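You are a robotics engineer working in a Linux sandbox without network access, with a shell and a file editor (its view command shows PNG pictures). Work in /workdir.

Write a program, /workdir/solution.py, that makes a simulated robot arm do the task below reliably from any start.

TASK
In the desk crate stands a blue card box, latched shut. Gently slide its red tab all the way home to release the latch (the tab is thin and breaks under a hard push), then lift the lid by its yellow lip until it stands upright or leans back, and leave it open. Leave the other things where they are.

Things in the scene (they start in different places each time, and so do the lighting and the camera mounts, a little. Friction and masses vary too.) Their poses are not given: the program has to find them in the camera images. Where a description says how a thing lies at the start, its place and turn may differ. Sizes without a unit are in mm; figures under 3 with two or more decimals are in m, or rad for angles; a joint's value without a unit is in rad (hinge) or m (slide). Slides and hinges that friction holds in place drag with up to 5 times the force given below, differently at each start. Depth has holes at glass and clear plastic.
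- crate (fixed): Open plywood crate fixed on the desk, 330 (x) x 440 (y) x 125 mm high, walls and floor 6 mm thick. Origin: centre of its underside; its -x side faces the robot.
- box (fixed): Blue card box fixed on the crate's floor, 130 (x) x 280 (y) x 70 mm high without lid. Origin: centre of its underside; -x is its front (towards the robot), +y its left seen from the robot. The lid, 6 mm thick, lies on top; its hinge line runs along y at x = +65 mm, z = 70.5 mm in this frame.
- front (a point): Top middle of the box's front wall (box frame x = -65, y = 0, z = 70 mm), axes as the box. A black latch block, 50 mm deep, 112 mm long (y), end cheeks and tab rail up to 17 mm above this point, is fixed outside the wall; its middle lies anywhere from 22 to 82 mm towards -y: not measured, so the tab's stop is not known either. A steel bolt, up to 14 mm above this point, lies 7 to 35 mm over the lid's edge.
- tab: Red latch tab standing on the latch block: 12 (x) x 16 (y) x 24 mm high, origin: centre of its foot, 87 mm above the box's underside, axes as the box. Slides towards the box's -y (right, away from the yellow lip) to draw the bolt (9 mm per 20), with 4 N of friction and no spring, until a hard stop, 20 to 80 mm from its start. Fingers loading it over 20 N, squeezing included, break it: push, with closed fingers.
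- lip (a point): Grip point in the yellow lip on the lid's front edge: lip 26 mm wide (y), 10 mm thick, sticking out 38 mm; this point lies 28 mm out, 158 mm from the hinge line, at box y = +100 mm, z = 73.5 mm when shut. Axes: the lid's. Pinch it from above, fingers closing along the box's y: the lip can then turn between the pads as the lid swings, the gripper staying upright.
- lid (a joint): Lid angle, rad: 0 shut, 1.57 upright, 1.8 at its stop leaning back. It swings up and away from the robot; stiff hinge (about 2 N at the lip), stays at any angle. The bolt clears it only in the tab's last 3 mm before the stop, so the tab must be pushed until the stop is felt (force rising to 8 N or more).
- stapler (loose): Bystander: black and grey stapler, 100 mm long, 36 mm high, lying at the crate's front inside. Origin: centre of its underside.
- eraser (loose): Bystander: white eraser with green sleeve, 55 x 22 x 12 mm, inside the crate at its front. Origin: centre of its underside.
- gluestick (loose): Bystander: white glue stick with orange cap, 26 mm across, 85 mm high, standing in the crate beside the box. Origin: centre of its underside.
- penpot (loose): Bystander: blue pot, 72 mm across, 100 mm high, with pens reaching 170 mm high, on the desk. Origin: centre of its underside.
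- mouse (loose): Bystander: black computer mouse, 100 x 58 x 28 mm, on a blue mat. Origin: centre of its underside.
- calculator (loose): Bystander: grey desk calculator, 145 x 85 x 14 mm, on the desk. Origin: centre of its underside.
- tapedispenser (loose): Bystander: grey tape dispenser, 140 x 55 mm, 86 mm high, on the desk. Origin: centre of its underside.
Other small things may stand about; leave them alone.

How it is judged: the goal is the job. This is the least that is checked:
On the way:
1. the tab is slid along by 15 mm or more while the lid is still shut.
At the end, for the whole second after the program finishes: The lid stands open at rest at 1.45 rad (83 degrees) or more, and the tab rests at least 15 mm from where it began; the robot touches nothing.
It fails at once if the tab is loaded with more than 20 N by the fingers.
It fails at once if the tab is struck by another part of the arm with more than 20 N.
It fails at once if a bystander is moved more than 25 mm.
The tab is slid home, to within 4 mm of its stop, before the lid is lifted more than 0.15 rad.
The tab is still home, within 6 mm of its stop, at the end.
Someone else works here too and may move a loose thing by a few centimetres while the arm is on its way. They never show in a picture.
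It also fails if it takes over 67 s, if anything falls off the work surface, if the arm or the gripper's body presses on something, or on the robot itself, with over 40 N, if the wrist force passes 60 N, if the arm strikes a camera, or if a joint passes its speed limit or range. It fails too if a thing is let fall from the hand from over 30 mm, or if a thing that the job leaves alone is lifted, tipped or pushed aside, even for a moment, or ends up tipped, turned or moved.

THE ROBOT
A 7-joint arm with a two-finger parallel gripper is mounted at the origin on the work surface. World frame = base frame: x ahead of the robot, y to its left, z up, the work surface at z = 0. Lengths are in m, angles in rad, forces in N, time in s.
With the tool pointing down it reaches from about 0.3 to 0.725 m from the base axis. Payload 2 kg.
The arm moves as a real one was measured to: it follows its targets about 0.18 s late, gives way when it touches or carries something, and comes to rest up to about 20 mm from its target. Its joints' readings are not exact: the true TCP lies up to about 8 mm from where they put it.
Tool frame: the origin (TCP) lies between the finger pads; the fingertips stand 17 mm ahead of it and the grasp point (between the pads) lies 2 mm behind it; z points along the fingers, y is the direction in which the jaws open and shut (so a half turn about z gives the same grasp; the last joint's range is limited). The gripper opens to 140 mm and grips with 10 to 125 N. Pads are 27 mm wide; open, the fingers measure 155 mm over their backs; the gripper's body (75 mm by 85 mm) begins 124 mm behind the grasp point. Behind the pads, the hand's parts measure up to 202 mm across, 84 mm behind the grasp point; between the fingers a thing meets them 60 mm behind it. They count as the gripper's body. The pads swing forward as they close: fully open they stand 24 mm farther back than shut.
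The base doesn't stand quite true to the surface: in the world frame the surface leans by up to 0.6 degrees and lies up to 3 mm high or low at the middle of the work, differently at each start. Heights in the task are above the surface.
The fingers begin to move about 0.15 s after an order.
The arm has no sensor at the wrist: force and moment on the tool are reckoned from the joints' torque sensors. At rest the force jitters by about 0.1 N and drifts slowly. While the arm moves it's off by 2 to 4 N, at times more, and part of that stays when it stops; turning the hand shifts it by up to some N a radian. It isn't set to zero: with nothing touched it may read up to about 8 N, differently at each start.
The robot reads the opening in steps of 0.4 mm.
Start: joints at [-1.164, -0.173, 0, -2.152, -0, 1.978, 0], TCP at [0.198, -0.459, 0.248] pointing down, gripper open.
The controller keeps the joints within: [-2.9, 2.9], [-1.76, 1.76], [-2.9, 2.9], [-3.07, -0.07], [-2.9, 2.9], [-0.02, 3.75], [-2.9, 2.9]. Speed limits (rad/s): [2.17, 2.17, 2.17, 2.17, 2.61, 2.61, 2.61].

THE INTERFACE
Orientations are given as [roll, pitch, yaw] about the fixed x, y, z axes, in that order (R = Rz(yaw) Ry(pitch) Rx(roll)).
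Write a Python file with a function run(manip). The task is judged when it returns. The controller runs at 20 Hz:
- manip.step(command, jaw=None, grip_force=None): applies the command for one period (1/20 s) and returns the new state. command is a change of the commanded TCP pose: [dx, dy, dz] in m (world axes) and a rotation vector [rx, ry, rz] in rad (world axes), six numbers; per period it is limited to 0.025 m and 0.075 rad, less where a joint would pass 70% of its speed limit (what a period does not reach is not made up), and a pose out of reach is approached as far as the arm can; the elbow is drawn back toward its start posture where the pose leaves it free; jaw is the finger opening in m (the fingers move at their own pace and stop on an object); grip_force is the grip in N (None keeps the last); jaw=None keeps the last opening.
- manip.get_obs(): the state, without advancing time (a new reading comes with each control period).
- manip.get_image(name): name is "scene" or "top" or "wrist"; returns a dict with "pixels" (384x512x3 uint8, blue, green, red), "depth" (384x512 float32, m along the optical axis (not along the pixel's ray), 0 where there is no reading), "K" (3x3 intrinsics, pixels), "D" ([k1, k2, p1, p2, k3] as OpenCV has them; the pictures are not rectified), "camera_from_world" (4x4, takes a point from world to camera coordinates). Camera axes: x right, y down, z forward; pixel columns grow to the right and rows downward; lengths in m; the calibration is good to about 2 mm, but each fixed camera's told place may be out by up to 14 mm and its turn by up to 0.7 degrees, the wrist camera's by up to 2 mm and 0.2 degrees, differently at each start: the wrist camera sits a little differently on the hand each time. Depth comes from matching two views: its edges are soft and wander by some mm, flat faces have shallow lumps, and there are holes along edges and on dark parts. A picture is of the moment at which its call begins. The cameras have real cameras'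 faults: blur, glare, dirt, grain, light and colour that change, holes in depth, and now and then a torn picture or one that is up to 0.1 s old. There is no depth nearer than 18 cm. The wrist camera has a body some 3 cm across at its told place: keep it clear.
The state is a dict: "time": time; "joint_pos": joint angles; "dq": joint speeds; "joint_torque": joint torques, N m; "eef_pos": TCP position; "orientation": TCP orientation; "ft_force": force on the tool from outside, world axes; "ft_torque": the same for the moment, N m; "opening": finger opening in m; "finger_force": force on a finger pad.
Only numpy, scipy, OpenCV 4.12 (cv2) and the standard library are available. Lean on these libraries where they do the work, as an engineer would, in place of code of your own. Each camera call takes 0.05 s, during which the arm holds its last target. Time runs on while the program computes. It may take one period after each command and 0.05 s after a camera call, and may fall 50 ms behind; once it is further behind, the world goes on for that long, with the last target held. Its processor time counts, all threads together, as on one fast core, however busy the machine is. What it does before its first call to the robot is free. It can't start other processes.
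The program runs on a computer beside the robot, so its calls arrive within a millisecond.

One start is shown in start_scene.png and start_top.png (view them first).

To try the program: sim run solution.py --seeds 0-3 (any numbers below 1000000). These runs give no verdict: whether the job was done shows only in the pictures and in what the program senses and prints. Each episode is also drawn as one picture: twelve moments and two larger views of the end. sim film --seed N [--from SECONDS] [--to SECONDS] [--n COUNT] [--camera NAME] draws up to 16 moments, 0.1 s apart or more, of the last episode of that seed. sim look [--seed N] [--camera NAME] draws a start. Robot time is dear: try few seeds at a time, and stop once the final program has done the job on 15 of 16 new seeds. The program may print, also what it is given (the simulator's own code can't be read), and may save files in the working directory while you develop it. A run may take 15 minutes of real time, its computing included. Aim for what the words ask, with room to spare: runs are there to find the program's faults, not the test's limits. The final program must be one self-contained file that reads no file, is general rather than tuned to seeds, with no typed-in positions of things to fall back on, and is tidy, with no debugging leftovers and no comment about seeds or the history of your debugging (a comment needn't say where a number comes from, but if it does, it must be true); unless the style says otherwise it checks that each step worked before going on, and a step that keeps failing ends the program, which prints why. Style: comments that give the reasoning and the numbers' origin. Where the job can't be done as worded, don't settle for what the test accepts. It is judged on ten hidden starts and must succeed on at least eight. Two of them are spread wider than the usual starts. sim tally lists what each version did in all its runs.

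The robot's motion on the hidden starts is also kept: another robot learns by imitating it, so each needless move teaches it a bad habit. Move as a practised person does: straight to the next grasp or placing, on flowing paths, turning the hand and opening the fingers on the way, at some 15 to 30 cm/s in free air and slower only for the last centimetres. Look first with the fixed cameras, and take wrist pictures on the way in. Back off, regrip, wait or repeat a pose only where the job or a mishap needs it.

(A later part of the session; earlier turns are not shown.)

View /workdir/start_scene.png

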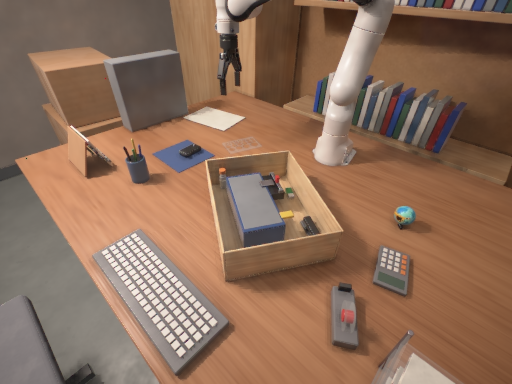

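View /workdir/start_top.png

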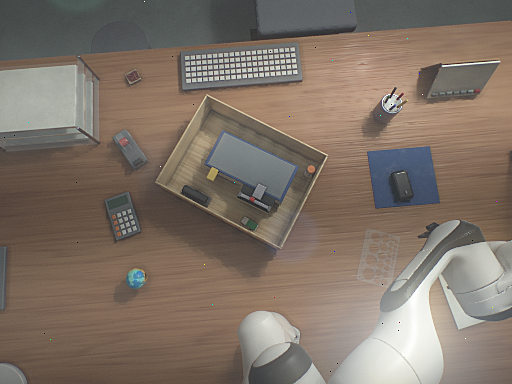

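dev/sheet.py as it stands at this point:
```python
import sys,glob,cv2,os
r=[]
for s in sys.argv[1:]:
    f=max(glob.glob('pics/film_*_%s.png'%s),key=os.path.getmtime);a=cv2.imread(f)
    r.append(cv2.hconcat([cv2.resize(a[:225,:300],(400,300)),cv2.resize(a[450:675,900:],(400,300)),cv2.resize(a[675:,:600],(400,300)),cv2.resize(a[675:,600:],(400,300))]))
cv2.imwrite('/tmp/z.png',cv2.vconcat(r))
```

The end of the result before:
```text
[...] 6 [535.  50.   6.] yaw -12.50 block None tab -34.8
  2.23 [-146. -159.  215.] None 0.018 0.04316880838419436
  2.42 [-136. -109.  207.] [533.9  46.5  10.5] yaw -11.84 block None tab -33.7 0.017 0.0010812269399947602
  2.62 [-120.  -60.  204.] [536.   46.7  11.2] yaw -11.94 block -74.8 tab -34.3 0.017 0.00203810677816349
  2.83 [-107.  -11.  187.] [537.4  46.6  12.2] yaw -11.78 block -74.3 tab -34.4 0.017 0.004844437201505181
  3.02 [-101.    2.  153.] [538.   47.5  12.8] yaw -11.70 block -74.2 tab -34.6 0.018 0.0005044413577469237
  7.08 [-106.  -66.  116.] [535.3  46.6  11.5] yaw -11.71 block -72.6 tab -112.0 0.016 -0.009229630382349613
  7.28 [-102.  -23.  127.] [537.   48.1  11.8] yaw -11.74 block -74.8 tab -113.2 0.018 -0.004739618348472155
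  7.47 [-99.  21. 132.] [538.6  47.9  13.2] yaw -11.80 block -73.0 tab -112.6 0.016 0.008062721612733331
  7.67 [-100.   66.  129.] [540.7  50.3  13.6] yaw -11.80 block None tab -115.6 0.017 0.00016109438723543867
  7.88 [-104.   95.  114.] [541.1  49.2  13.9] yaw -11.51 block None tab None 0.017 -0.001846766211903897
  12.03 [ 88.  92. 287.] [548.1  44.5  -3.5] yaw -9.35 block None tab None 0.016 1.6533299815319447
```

```bash
cd /workdir; sed -n '1,72p;208,290p;470,680p' solution.py; awk 'length>105' solution.py
```

```text
"""Unlatch the blue box in the crate and swing its lid open.

The hand keeps one attitude throughout: fingers down, jaws along the box's y,
wrist camera on the robot's side. So it can push the tab with the back of its
shut fingers and pinch the lip without turning in between, and the camera is
never in the way of the lid.

  1. The fixed cameras give the box roughly; wrist pictures refine it on the way.
  2. The shut fingers come down beside the tab and push it until its stop is felt.
  3. On the way to the lip, wrist pictures confirm that the tab is home.
  4. The lip is pinched and carried round the hinge to just past upright.
  5. The hand lets go and rises, and a picture confirms the lid's angle.

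The loose things need no watching: the hand passes over them, and goes low only
at the lip, where the fingertips are still some 20 mm above the stapler.

Lengths are in m, angles in rad, forces in N. The box frame has its origin at
the centre of the box's underside, as in the task description.
"""
from collections import deque

import cv2
import numpy as np
from scipy.spatial.transform import Rotation

DT = 0.05                       # control period
UP = np.array([0.0, 0.0, 1.0])

# Geometry from the task description (box frame).
CRATE_FLOOR = 0.006
HALF_DEPTH, HALF_WIDTH = 0.065, 0.140
HINGE_X, HINGE_Z = 0.065, 0.0705
LID_THICKNESS = 0.006
LID_TOP = HINGE_Z + LID_THICKNESS
LIP_Y, LIP_WIDTH, LIP_RADIUS = 0.100, 0.026, 0.158
LIP_RISE = 0.003                # the grip point lies this far above the hinge line
BLOCK_FRONT, BLOCK_LENGTH = -0.115, 0.112
TAB_FOOT, TAB_TOP, TAB_LENGTH = 0.087, 0.111, 0.016
TAB_TRAVEL = 0.080              # the longest way to the stop
TIP = 0.017                     # fingertips ahead of the TCP
FINGER = 0.0075                 # one fingertip's thickness: (155 - 140) / 2 mm

# Geometry measured in wrist depth pictures and from the arm's readings.
TAB_X = -0.103                  # the line along which the tab runs
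TAB_HOME = -0.040               # the tab's middle at its stop, from the block's middle
HAND_LENGTH = 0.334             # wrist to TCP

# Pushing the tab.
PUSH_HEIGHT = TAB_FOOT + 0.011 + TIP    # fingertips 11 mm over the rail, 13 mm down the tab
TOUCH = TAB_LENGTH / 2 + FINGER         # TCP to the tab's middle when they touch
RUN_UP = 0.012                  # gap to the tab on the way down: twice the camera and tracking errors
STOP_FORCE = 9.0                # the stop counts as felt from 8 N
MAX_TAB_FORCE = 15.0            # the arm's lag adds 2 to 3 N, and the tab breaks at 20 N

# Lifting the lid.
LIP_OPENING = 0.056             # 15 mm of room on each side of the lip
GRIP_FORCE = 25.0               # holds the hinge's worst 10 N, yet lets the lip turn
MAX_LID_FORCE = 22.0            # hinge and pads drag with 6 to 13 N; at this the bolt is holding
AJAR = 0.08                     # the bolt's play lets the lid rise by about 0.02
OPEN_ANGLE = 1.66               # past upright, with the lip 22 mm short of the lid's stop
OPEN_ENOUGH = 1.52              # 1.45 plus the error of the angle seen in a picture
EASY_REACH = 0.70               # 25 mm inside the arm's reach with the tool upright

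ACCELERATION = 0.7              # m/s2: cruising speed within 0.4 s
ATTEMPTS = 4
LAST_START = 48.0               # an attempt takes about 13 s of the 67 s allowed


class Mishap(Exception):
    """A step did not work; the message says why."""


    # The margin lets both ends of the run settle on the real edges.
    run = values[(values > start - 0.005) & (values < start + length + 0.005)]
    low, high = np.percentile(run, [2, 98])
    return (low + high) / 2 if abs((high - low) / 0.96 - length) < 0.006 else None


def front_line(local):
    """Shift in x and slope of the box's front from points at lid height, or None.

    The foremost point in each 5 mm strip across the front lies either on the
    lid's edge or on the block's front; the strips vote for the line's place.
    """
    strips = np.floor(local[:, 1] / 0.005)
    numbers, counts = np.unique(strips, return_counts=True)
    numbers = numbers[counts >= 12]
    if len(numbers) < 20:
        return None
    y = (numbers + 0.5) * 0.005
    front = np.array([np.percentile(local[strips == number, 0], 1) for number in numbers])
    shifts = front[:, None] - [-HALF_DEPTH, BLOCK_FRONT]
    trial_shift, trial_slope = np.mgrid[-0.04:0.041:0.002, -0.09:0.091:0.015].reshape(2, -1, 1, 1)
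    misses = abs(shifts - trial_shift - trial_slope * y[:, None])
    misses = misses[np.clip(1 - misses / 0.005, 0, 1).sum(axis=(1, 2)).argmax()]
    shifts = shifts[np.arange(len(y)), misses.argmin(axis=1)]
    use = misses.min(axis=1) < 0.005        # leaves out the lip's tip, 12 mm from the nearer line
    for band in (0.003, 0.0025, 0.0025):
        if use.sum() < 20:
            return None
        slope, shift = np.polyfit(y[use], shifts[use], 1)
        use = abs(shifts - shift - slope * y) < band
    return shift, slope


def fit_box(points, guess):
    """Refine the shut box from wrist points; `guess` may be some 30 mm out.

    Returns None if the box is not clearly seen. The block and the tab are left
    None where only they are hidden.
    """
    points = points[within(guess.to_local(points), (-0.15, 0.05), (-0.175, 0.175), (0.04, 0.14))]
    box = Box(guess.origin, guess.yaw)

    # x and yaw, from the front. The tops of lid, lip, block and rail lie within
    # 13 mm of their median height, and the crate's floor far below.
    local = box.to_local(points)
    tops = local[within(local, (-0.1, 0.05), (-0.14, 0.14), (0.055, 0.1)), 2]
    if len(tops) < 200:
        return None
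    line = front_line(local[abs(local[:, 2] - np.median(tops) - 0.002) < 0.013])
    if line is None:
        return None
    box.origin = box.to_world([line[0], 0, 0])
    box.yaw -= np.arctan(line[1])

    # Height, from the lid alone. The fingers may hide all but its front strip.
    local = box.to_local(points)
    lid = local[within(local, (0.004 - HALF_DEPTH, 0.05), (-0.14, 0.14), (0.055, 0.1)), 2]
    if len(lid) < 200:
        return None
    box.origin[2] += np.median(lid) - LID_TOP

    # Along y: the lip, the block, and the tab, the only thing standing over the rail.
    local = box.to_local(points)
    on_lip = within(local, (-0.098, -0.074), (0.05, 0.15), (0.064, 0.09))
    lip = find_span(local[on_lip, 1], LIP_WIDTH, LIP_WIDTH * 0.024)
    shift = 0.0 if lip is None else lip - LIP_Y
    local[:, 1] -= shift
    on_block = within(local, (BLOCK_FRONT, TAB_X + 0.008), (-0.146, 0.045), (0.066, TAB_TOP + 0.006))
    on_tab = within(local, (TAB_X - 0.009, TAB_X + 0.009), (-0.14, 0.035), (0.099, TAB_TOP + 0.006))
    block = find_span(local[on_block, 1], BLOCK_LENGTH, BLOCK_LENGTH * 0.012)
    tab = find_span(local[on_tab, 1], TAB_LENGTH, TAB_LENGTH * 0.012)
    if lip is not None:
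        box.block, box.tab = block, tab
    elif block is not None and guess.block is not None:
        # Close over the latch the lip is out of view, and the block stands in for it.
        shift = block - guess.block
        box.tab = None if tab is None else tab - shift
    else:
        return None
    box.origin = box.to_world([0, shift, 0])
    return box


        start, start_attitude = self.goal, self.attitude
        corners = np.array(via())
        share, speed, then = 0.0, 0.0, self.time - DT
        while share < 1:
            dt, then = min(self.time - then, 2 * DT), self.time
            corners += 0.35 * (np.array(via()) - corners)       # ease into corrections
            path = rounded(np.vstack([start, corners]), radius)
            along = np.r_[0, np.cumsum(np.linalg.norm(np.diff(path, axis=0), axis=1))]
            length = max(along[-1], 1e-6)
            # Slowing in proportion to the distance left, down to 25 mm/s, keeps
            # the underdamped arm from overshooting.
            speed = min(cruise, speed + ACCELERATION * dt, 0.025 + 2.6 * (1 - share) * length)
            share = min(1.0, share + speed * dt / length)
            turn = (attitude() * start_attitude.inv()).as_rotvec() * smoothstep(share / 0.8)
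            self.goal = np.array([np.interp(share * length, along, axis) for axis in path.T])
            self.attitude = Rotation.from_rotvec(turn) * start_attitude
            self.step()
            yield (1 - share) * length


def hand_attitude(box, angle=0.0):
    """Jaws along the box's y and fingers down, for the lid at `angle`.

    Where the open lid's lip is too far away for that, the fingers lean outwards
    as the lid rises, just enough to keep the wrist within reach."""
    for lean in np.arange(0.0, 0.5, 0.02):
        wrist = box.lip(OPEN_ANGLE) - box.axes[:, 0] * HAND_LENGTH * np.sin(lean)
        if np.linalg.norm(wrist[:2]) < EASY_REACH:
            break
    return Rotation.from_euler("xyz", [np.pi, -lean * smoothstep(angle / OPEN_ANGLE), box.yaw])


# ------------------------------------------------------------------ the task

def reach_tab(arm, tracker):
    """Bring the shut fingers down over the rail, on the tab's +y side."""
    box = tracker.box

    def via():
        goal = box.to_world([TAB_X, box.tab + TOUCH + RUN_UP, PUSH_HEIGHT])
        # 90 mm higher the fingertips clear the crate's wall and even the pens.
        return [goal + 0.09 * UP, goal]

    arm.jaw = 0.0
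    for count, to_go in enumerate(arm.glide(via, lambda: hand_attitude(box), cruise=0.27)):
        # The box comes into the wrist camera's view about 200 mm before the goal.
        if 0.008 < to_go < 0.2 and count % 3 == 0:
            tracker.look()
        # The last 13 mm are beside the tab, so by now it must have been seen.
        if to_go < 0.028:
            tracker.make_sure()
        if to_go < 0.04 and arm.bumped():
            raise Mishap("the fingers met something on the way down to the tab")


def push_tab(arm, tracker):
    """Slide the tab until its stop is felt: the hand stalls and the force rises."""
    box = tracker.box
    along = box.axes[:, 1]
    zero = arm.force(10)
    start = box.tab
    stop = None if box.block is None else box.block + TAB_HOME
    tracker.tabs.clear()        # the tab is about to move
    drags, speed, touching = [], 0.0, False
    deadline = arm.time + 9.0   # the longest push at the slowest speed takes 6 s
    while arm.time < deadline:
        tab = box.to_local(arm.position)[1] - TOUCH
        box.tab = min(start, tab)
        # The pad's reading is half the load on the shut fingers, and far steadier
        # than the force from the joints, which is kept in case the pad is missed.
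        load = max(2 * arm.state["finger_force"], (arm.force() - zero) @ along)
        touching = touching or arm.state["finger_force"] > 0.5 or tab < start - 0.003
        stalled = -arm.velocity() @ along < 0.005
        if touching and not stalled:
            drags.append(load)
        # The picture only says where to expect the stop; so a stall far from
        # there is taken for friction, and one near it for the stop.
        to_go = 0.0 if stop is None else tab - stop
        if to_go < 0.01:
            needed = np.clip(np.median(drags or [0]) + 4, STOP_FORCE, MAX_TAB_FORCE)
            if load > (needed if stalled else MAX_TAB_FORCE):
                return
        elif load > MAX_TAB_FORCE:
            raise Mishap("the tab sticks %.0f mm before its stop" % (1000 * to_go))
        if to_go < -0.012 or tab < start - TAB_TRAVEL - 0.012:
            raise Mishap("the fingers slid past the tab's stop without feeling it")

        # 45 mm/s along the rail, 20 mm/s onto the stop, where the force then
        # builds at about 10 N/s.
        speed = min(speed + 0.01, np.clip(2.0 * (to_go - 0.004), 0.02, 0.045))
        arm.goal = arm.goal - along * speed * DT
        if touching:
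            # Sideways and in height the finger drags on the tab, so only
            # errors beyond 3 mm are steered against.
            error = arm.goal - arm.position
            error -= along * (error @ along)
            arm.trim = arm.trim + 0.15 * (error - limited(error, 0.003))
        arm.step(free=not touching)
    raise Mishap("the tab's stop was not felt in time")


def reach_lip(arm, tracker, angle):
    """Bring the open fingers down on either side of the lip, with the lid at `angle`."""
    box = tracker.box
    start, from_tab = arm.position, angle == 0
    # Backing straight away from the tab cannot drag it off its stop.
    first = [start + box.axes @ [0, 0.04, 0.01]] if from_tab else []

    def via():
        # 2 mm high and 1 mm outwards keeps the pads' corners, which the lid's
        # edge sweeps past, 8 mm from it.
        goal = box.lip(angle) + box.axes @ [-0.001, 0, 0.002]
        return first + [goal + 0.055 * UP, goal]

    arm.unload()
    for count, to_go in enumerate(arm.glide(via, lambda: hand_attitude(box, angle), cruise=0.22)):
        # Opening moves a finger 28 mm towards the tab, so that waits until there is room.
        if from_tab and np.linalg.norm(arm.position - start) < 0.03:
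            continue
        arm.jaw = LIP_OPENING
        if from_tab and to_go > 0.006 and count % 3 == 0:
            tracker.look()
        if from_tab and tracker.tab_short():
            raise Mishap("the tab is not home")
        if to_go < 0.04 and arm.bumped():
            raise Mishap("the fingers met something on the way down to the lip")


def pinch_lip(arm):
    """Close on the lip. Returns the force reading from just before the touch."""
    # The jaws take 0.35 s to get there, in which the trim makes up the last 8 mm.
    for _ in range(12):
        if np.linalg.norm(arm.position - arm.goal) < 0.008:
            break
        arm.step()
    arm.jaw = 0.0
    zero = arm.force(8)
    for _ in range(20):
        arm.step(free=arm.state["finger_force"] == 0)
        if holding_lip(arm):
            return zero
    raise Mishap("the fingers did not close on the lip")


def holding_lip(arm):
    return arm.state["finger_force"] > 0.4 * GRIP_FORCE and abs(arm.state["opening"] - LIP_WIDTH) < 0.007


def swing_lid(arm, box, start, zero):
    """Carry the lip round the hinge from the angle `start`; returns the angle reached."""
    offset = arm.goal - box.lip(start)
    skew = box.about_hinge(arm.position - offset)[1] - start
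    led, rate, lost = start, 0.0, 0
    while True:
        angle = box.about_hinge(arm.position - offset)[1] - skew
        if angle > OPEN_ANGLE - 0.02:
            return angle
        force = arm.force() - zero
        lost = 0 if holding_lip(arm) else lost + 1
        if lost >= 3:
            raise Mishap("the lip slipped from the fingers")
        # Lag and the arm's give keep the lid some 0.35 rad behind its lead.
        if np.linalg.norm(force) > MAX_LID_FORCE or led - angle > 0.6:
            raise Mishap("the lid does not yield at %.2f rad" % angle)

        # The hinge decides the path: give way to any force across it, which
        # comes from the errors in the arm's readings.
        tangent = box.axes @ [np.sin(angle), 0, np.cos(angle)]
        arm.trim = arm.trim + 0.002 * DT * (force - tangent * (force @ tangent))
        # 0.9 rad/s is 14 cm/s at the lip; the end is approached as the real
        # angle, not the lead, gets there.
        rate = min(rate + 2.5 * DT, 0.9, 0.08 + 1.7 * (OPEN_ANGLE - angle))
        led += rate * DT
        arm.goal, arm.attitude = box.lip(led) + offset, hand_attitude(box, led)
        arm.step(free=False)


def withdraw(arm, at_lip):
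    """Let go of the lip, if at it, and rise clear of everything."""
    arm.unload()
    if at_lip:
        arm.jaw = LIP_OPENING
        for _ in range(20):
            arm.step(free=False)
            if arm.state["opening"] > LIP_WIDTH + 0.005:
                break
    # The upright lip reaches 27 mm up between the fingers.
    goal = arm.goal + 0.06 * UP
    for _ in arm.glide(lambda: [goal], lambda: arm.attitude, cruise=0.2):
        pass


def open_box(arm):
    """Work until the lid stands open, going on after a mishap from where things are."""
    tracker = Tracker(arm, first_look(arm))
    angle = 0.0
    for _ in range(ATTEMPTS):
        at_lip, trouble = False, None
        try:
            # A lid that has not risen may still be bolted, so the tab comes first.
            if angle == 0:
                reach_tab(arm, tracker)
                push_tab(arm, tracker)
            reach_lip(arm, tracker, angle)
            at_lip = True
            angle = swing_lid(arm, tracker.box, angle, pinch_lip(arm))
        except Mishap as mishap:
            trouble = str(mishap)
        withdraw(arm, at_lip)

        if at_lip:
```

```bash
cd /workdir; python3 - <<'E'
s=open('solution.py').read()
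a='''The hand keeps one attitude throughout: fingers down, jaws along the box's y,
wrist camera on the robot's side. So it can push the tab with the back of its
shut fingers and pinch the lip without turning in between, and the camera is
never in the way of the lid.
'''
b='''The hand works in one attitude: fingers down, jaws along the box's y, wrist
camera on the robot's side. So it can push the tab with the back of its shut
fingers and pinch the lip without turning in between, and the camera is never
in the way of the lid. Only for a far box does it lean a little as the lid rises.
'''
assert a in s; open('solution.py','w').write(s.replace(a,b))
E
for s in 202 203 208 209 210 211 213 216; do sim run solution.py --seeds $s-$s | grep -v -e '^1 run' -e printed: -e drawn | sed 's/(forces smoothed.*limit)//'; done; python3 dev/sheet.py 202 203 208 209 210 211 213 216
```

View /tmp/z.png

```text
seed 202: ran (12.37 s, 0.27 s of it while the program computed)
  peaks : {'wrist_N': 9.02, 'joint_speed': 0.3}
    The lid stands open at 1.65 rad, as seen by the wrist camera.
seed 203: ran (12.22 s, 0.28 s of it while the program computed)
  peaks : {'wrist_N': 10.05, 'joint_speed': 0.28}
    The lid stands open at 1.65 rad, as seen by the wrist camera.
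seed 208: ran (14.07 s, 0.27 s of it while the program computed)
  peaks : {'wrist_N': 9.49, 'joint_speed': 0.31}
    The lid stands open at 1.67 rad, as seen by the wrist camera.
seed 209: ran (13.17 s, 0.27 s of it while the program computed)
  peaks : {'wrist_N': 10.51, 'joint_speed': 0.32}
    The lid stands open at 1.66 rad, as seen by the wrist camera.
seed 210: ran (11.82 s, 0.27 s of it while the program computed)
  peaks : {'wrist_N': 9.19, 'joint_speed': 0.28}
    The lid stands open at 1.65 rad, as seen by the wrist camera.
seed 211: ran (12.37 s, 0.28 s of it while the program computed)
  peaks : {'wrist_N': 10.43, 'joint_speed': 0.3}
    The lid stands open at 1.65 rad, as seen by the wrist camera.
seed 213: ran (13.46 s, 0.26 s of it while the program computed)
  peaks : {'wrist_N': 10.62, 'joint_speed': 0.28}
    The lid stands open at 1.67 rad, as seen by the wrist camera.
seed 216: ran (12.91 s, 0.26 s of it while the program computed)
  peaks : {'wrist_N': 9.62, 'joint_speed': 0.3}
    The lid stands open at 1.67 rad, as seen by the wrist camera.
```

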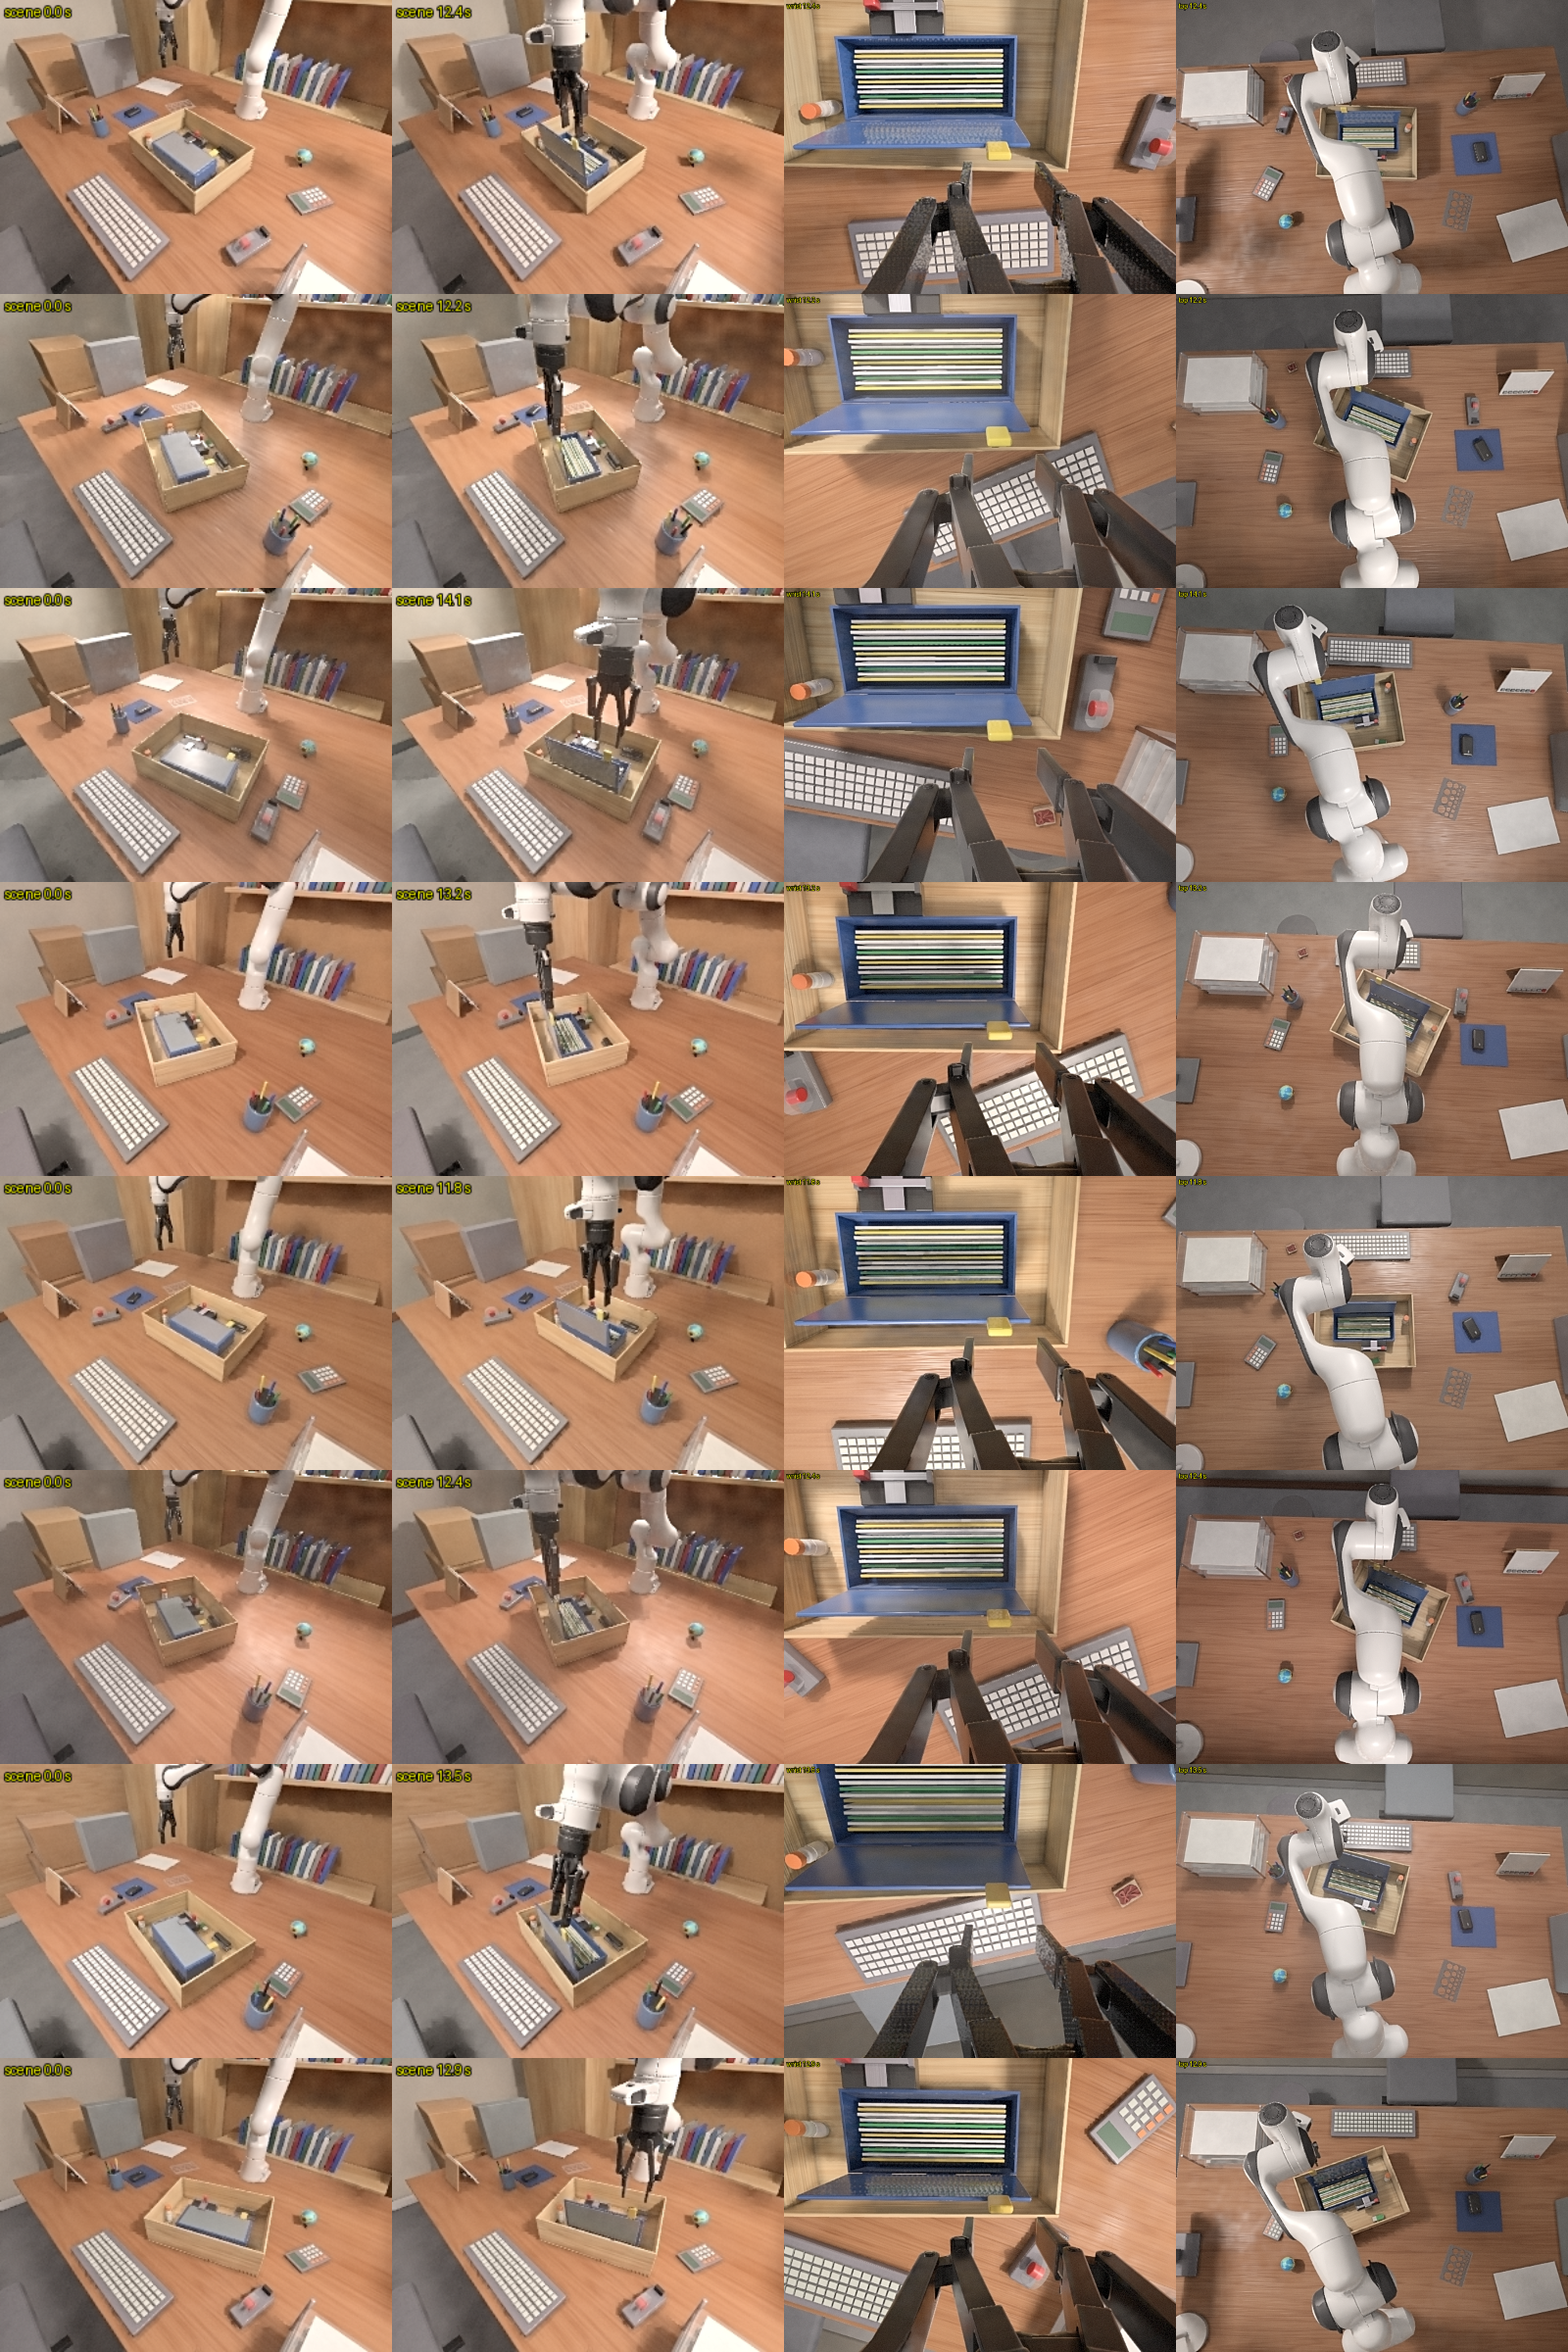

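```bash
cd /workdir; for s in 214 219 220 223 224 226 228 229; do sim run solution.py --seeds $s-$s | grep -v -e '^1 run' -e printed: -e drawn | sed 's/(forces smoothed.*limit)//'; done; python3 dev/sheet.py 214 219 220 223 224 226 228 229; sim tally solution.py
```

View /tmp/z.png

```text
seed 214: ran (11.96 s, 0.26 s of it while the program computed)
  peaks : {'wrist_N': 9.69, 'joint_speed': 0.27}
    The lid stands open at 1.66 rad, as seen by the wrist camera.
seed 219: ran (12.82 s, 0.27 s of it while the program computed)
  peaks : {'wrist_N': 10.89, 'joint_speed': 0.28}
    The lid stands open at 1.66 rad, as seen by the wrist camera.
seed 220: ran (12.42 s, 0.28 s of it while the program computed)
  peaks : {'wrist_N': 9.52, 'joint_speed': 0.36}
    The lid stands open at 1.66 rad, as seen by the wrist camera.
seed 223: ran (11.82 s, 0.27 s of it while the program computed)
  peaks : {'wrist_N': 10.71, 'joint_speed': 0.31}
    The lid stands open at 1.66 rad, as seen by the wrist camera.
seed 224: ran (12.52 s, 0.28 s of it while the program computed)
  peaks : {'wrist_N': 10.07, 'joint_speed': 0.26}
    The lid stands open at 1.66 rad, as seen by the wrist camera.
seed 226: ran (12.57 s, 0.27 s of it while the program computed)
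  peaks : {'wrist_N': 10.07, 'joint_speed': 0.32}
    The lid stands open at 1.65 rad, as seen by the wrist camera.
seed 228: ran (12.77 s, 0.27 s of it while the program computed)
  peaks : {'wrist_N': 10.66, 'joint_speed': 0.28}
    The lid stands open at 1.67 rad, as seen by the wrist camera.
seed 229: ran (12.92 s, 0.27 s of it while the program computed)
  peaks : {'wrist_N': 10.5, 'joint_speed': 0.27}
    The lid stands open at 1.64 rad, as seen by the wrist camera.
version 1, dev/cap.py: 7 runs, on seeds 2,5-6,9,11,20-21; peak wrist force 0 N, highest fall 0 mm, largest shift of a thing to be left alone 0 mm
version 2, dev/ex1.py: 2 runs, on seeds 2,21; peak wrist force 2 N, highest fall 0 mm, largest shift of a thing to be left alone 0 mm
version 3, dev/try.py: 1 runs, on seeds 2; peak wrist force 13 N, highest fall 0 mm, largest shift of a thing to be left alone 0 mm
version 4, dev/try.py: 1 runs, on seeds 21; peak wrist force 11 N, highest fall 0 mm, largest shift of a thing to be left alone 0 mm
version 5, dev/try.py: 4 runs, on seeds 6,9,11,20; peak wrist force 11 N, highest fall 0 mm, largest shift of a thing to be left alone 0 mm
version 6, dev/try.py: 1 runs, on seeds 20; peak wrist force 10 N, highest fall 0 mm, largest shift of a thing to be left alone 0 mm
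version 7, dev/try.py: 1 runs, on seeds 5; peak wrist force 34 N, highest fall 0 mm, largest shift of a thing to be left alone 0 mm
version 8, solution.py: 6 runs, on seeds 100-105; peak wrist force 10 N, highest fall 0 mm, largest shift of a thing to be left alone 0 mm
version 9, solution.py as it stands: 16 runs, on seeds 202-203,208-211,213-214,216,219-220,223-224,226,228-229; peak wrist force 11 N, highest fall 0 mm, largest shift of a thing to be left alone 0 mm
```

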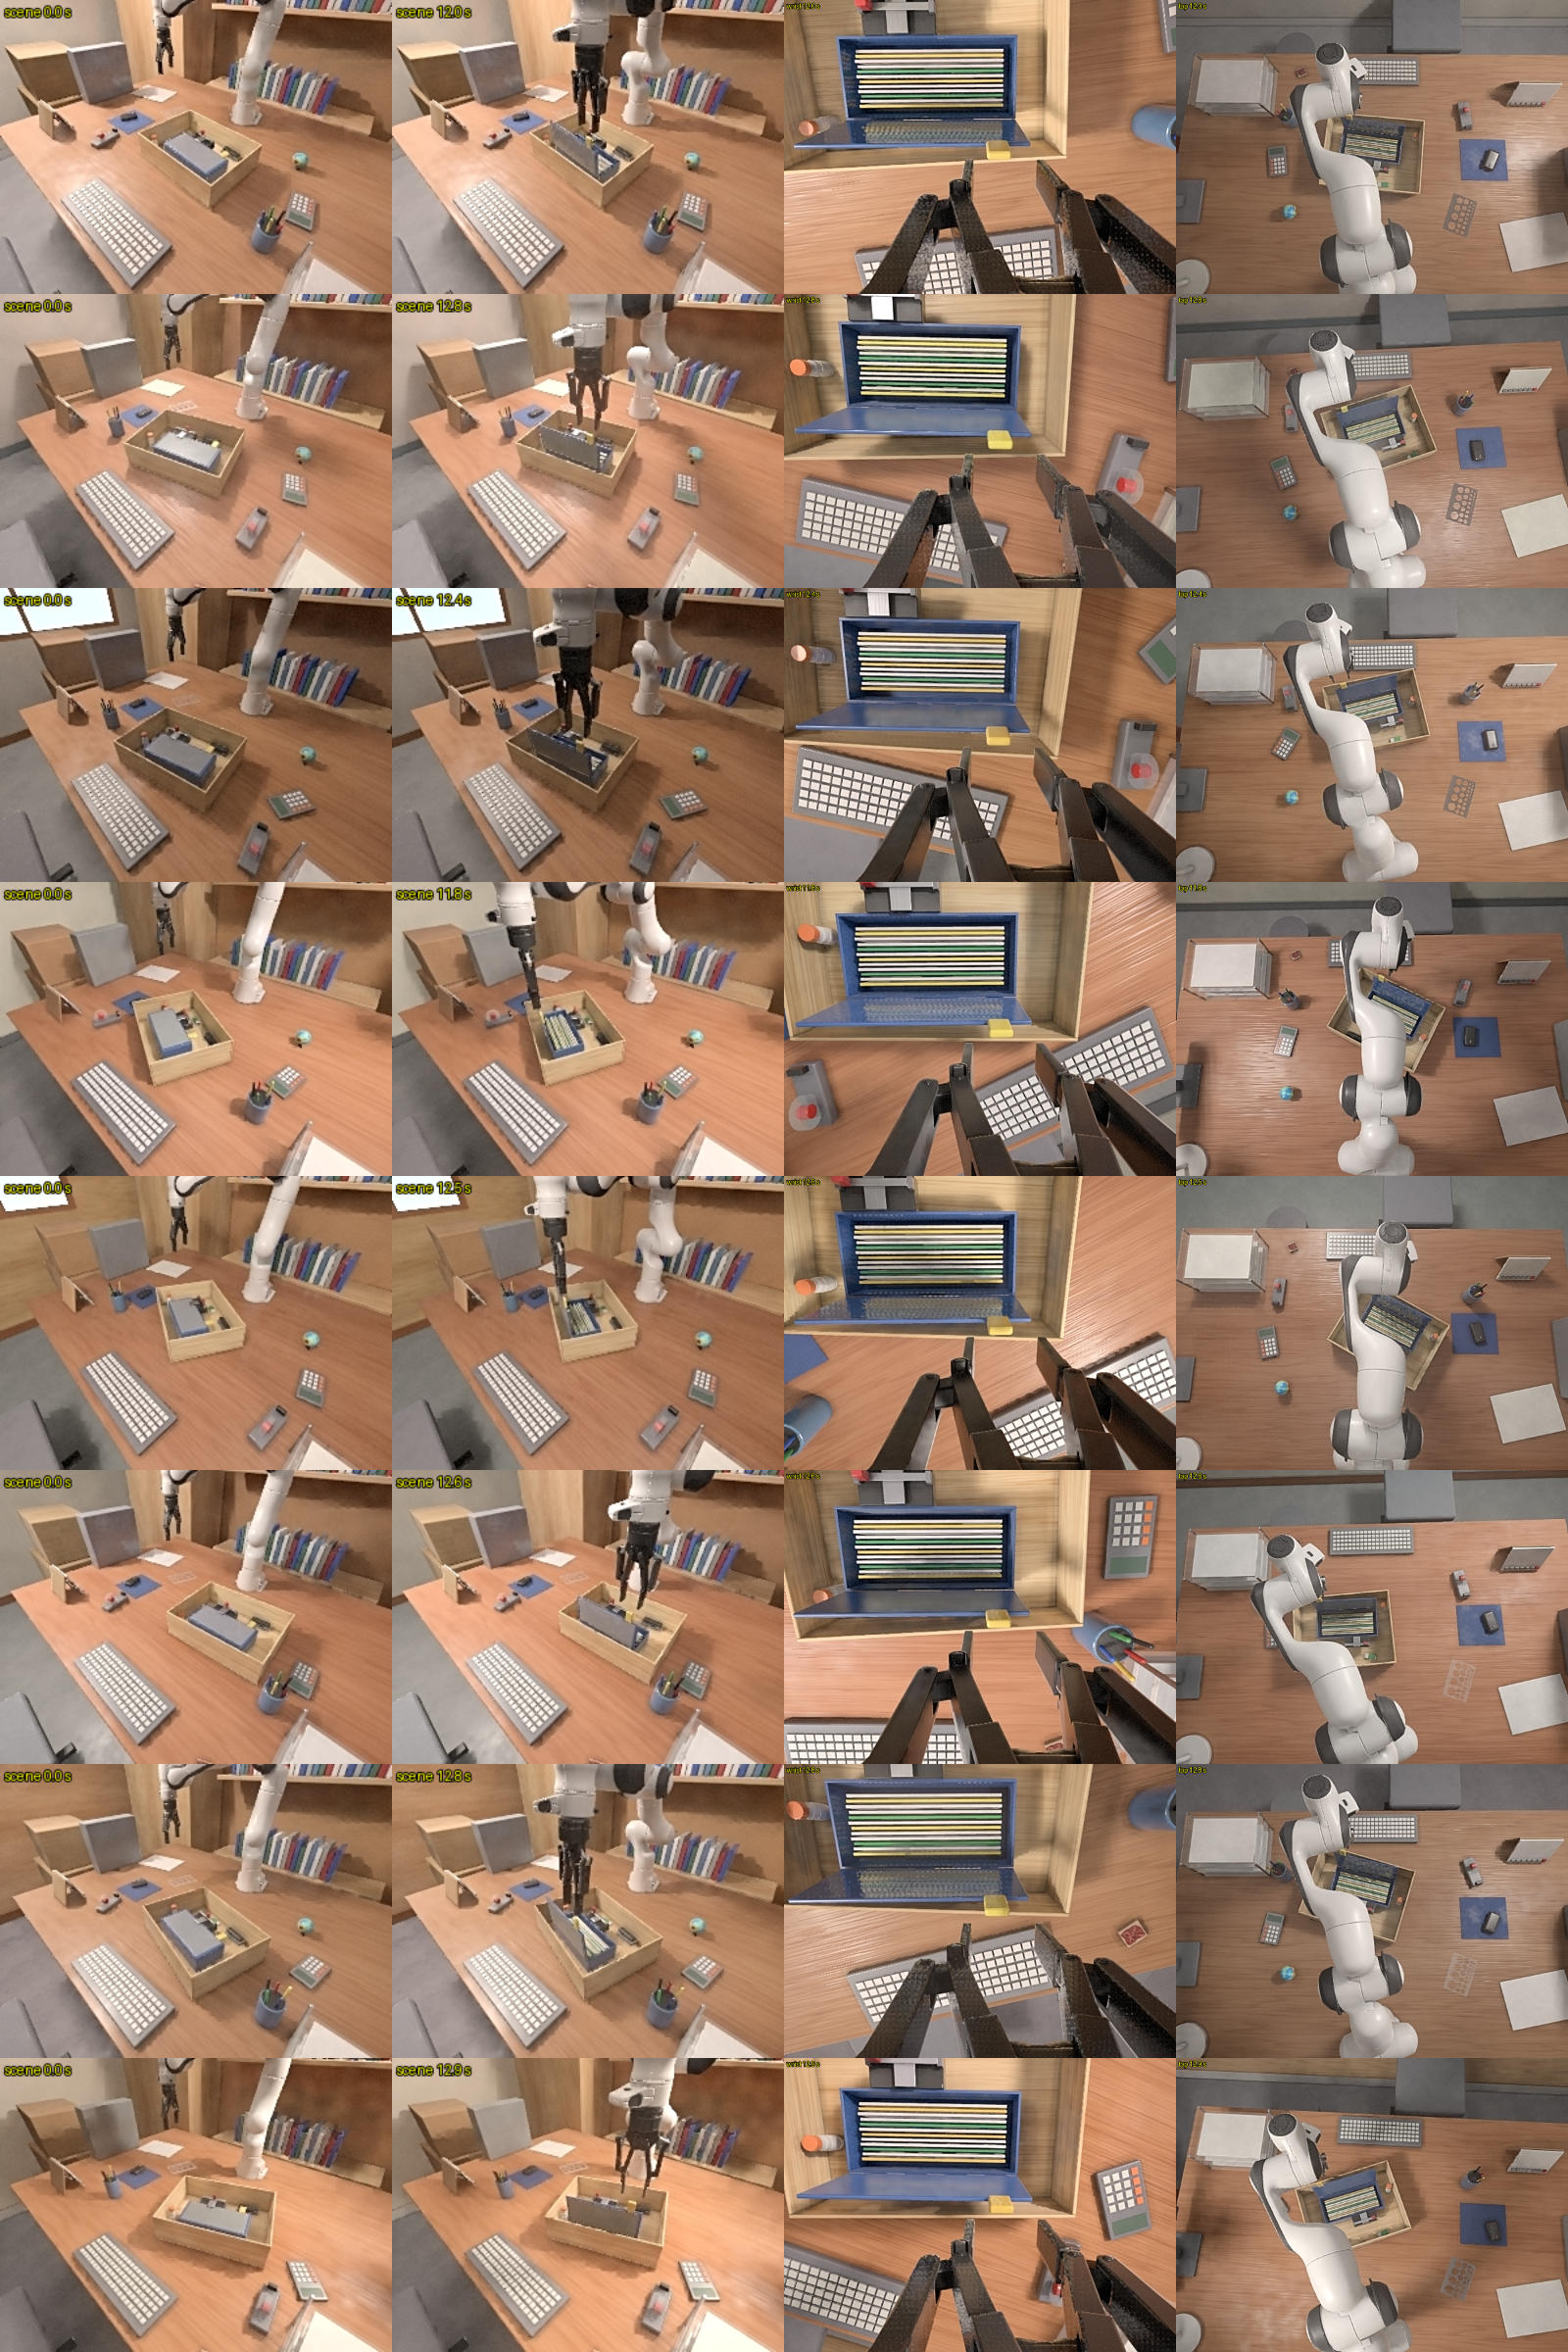

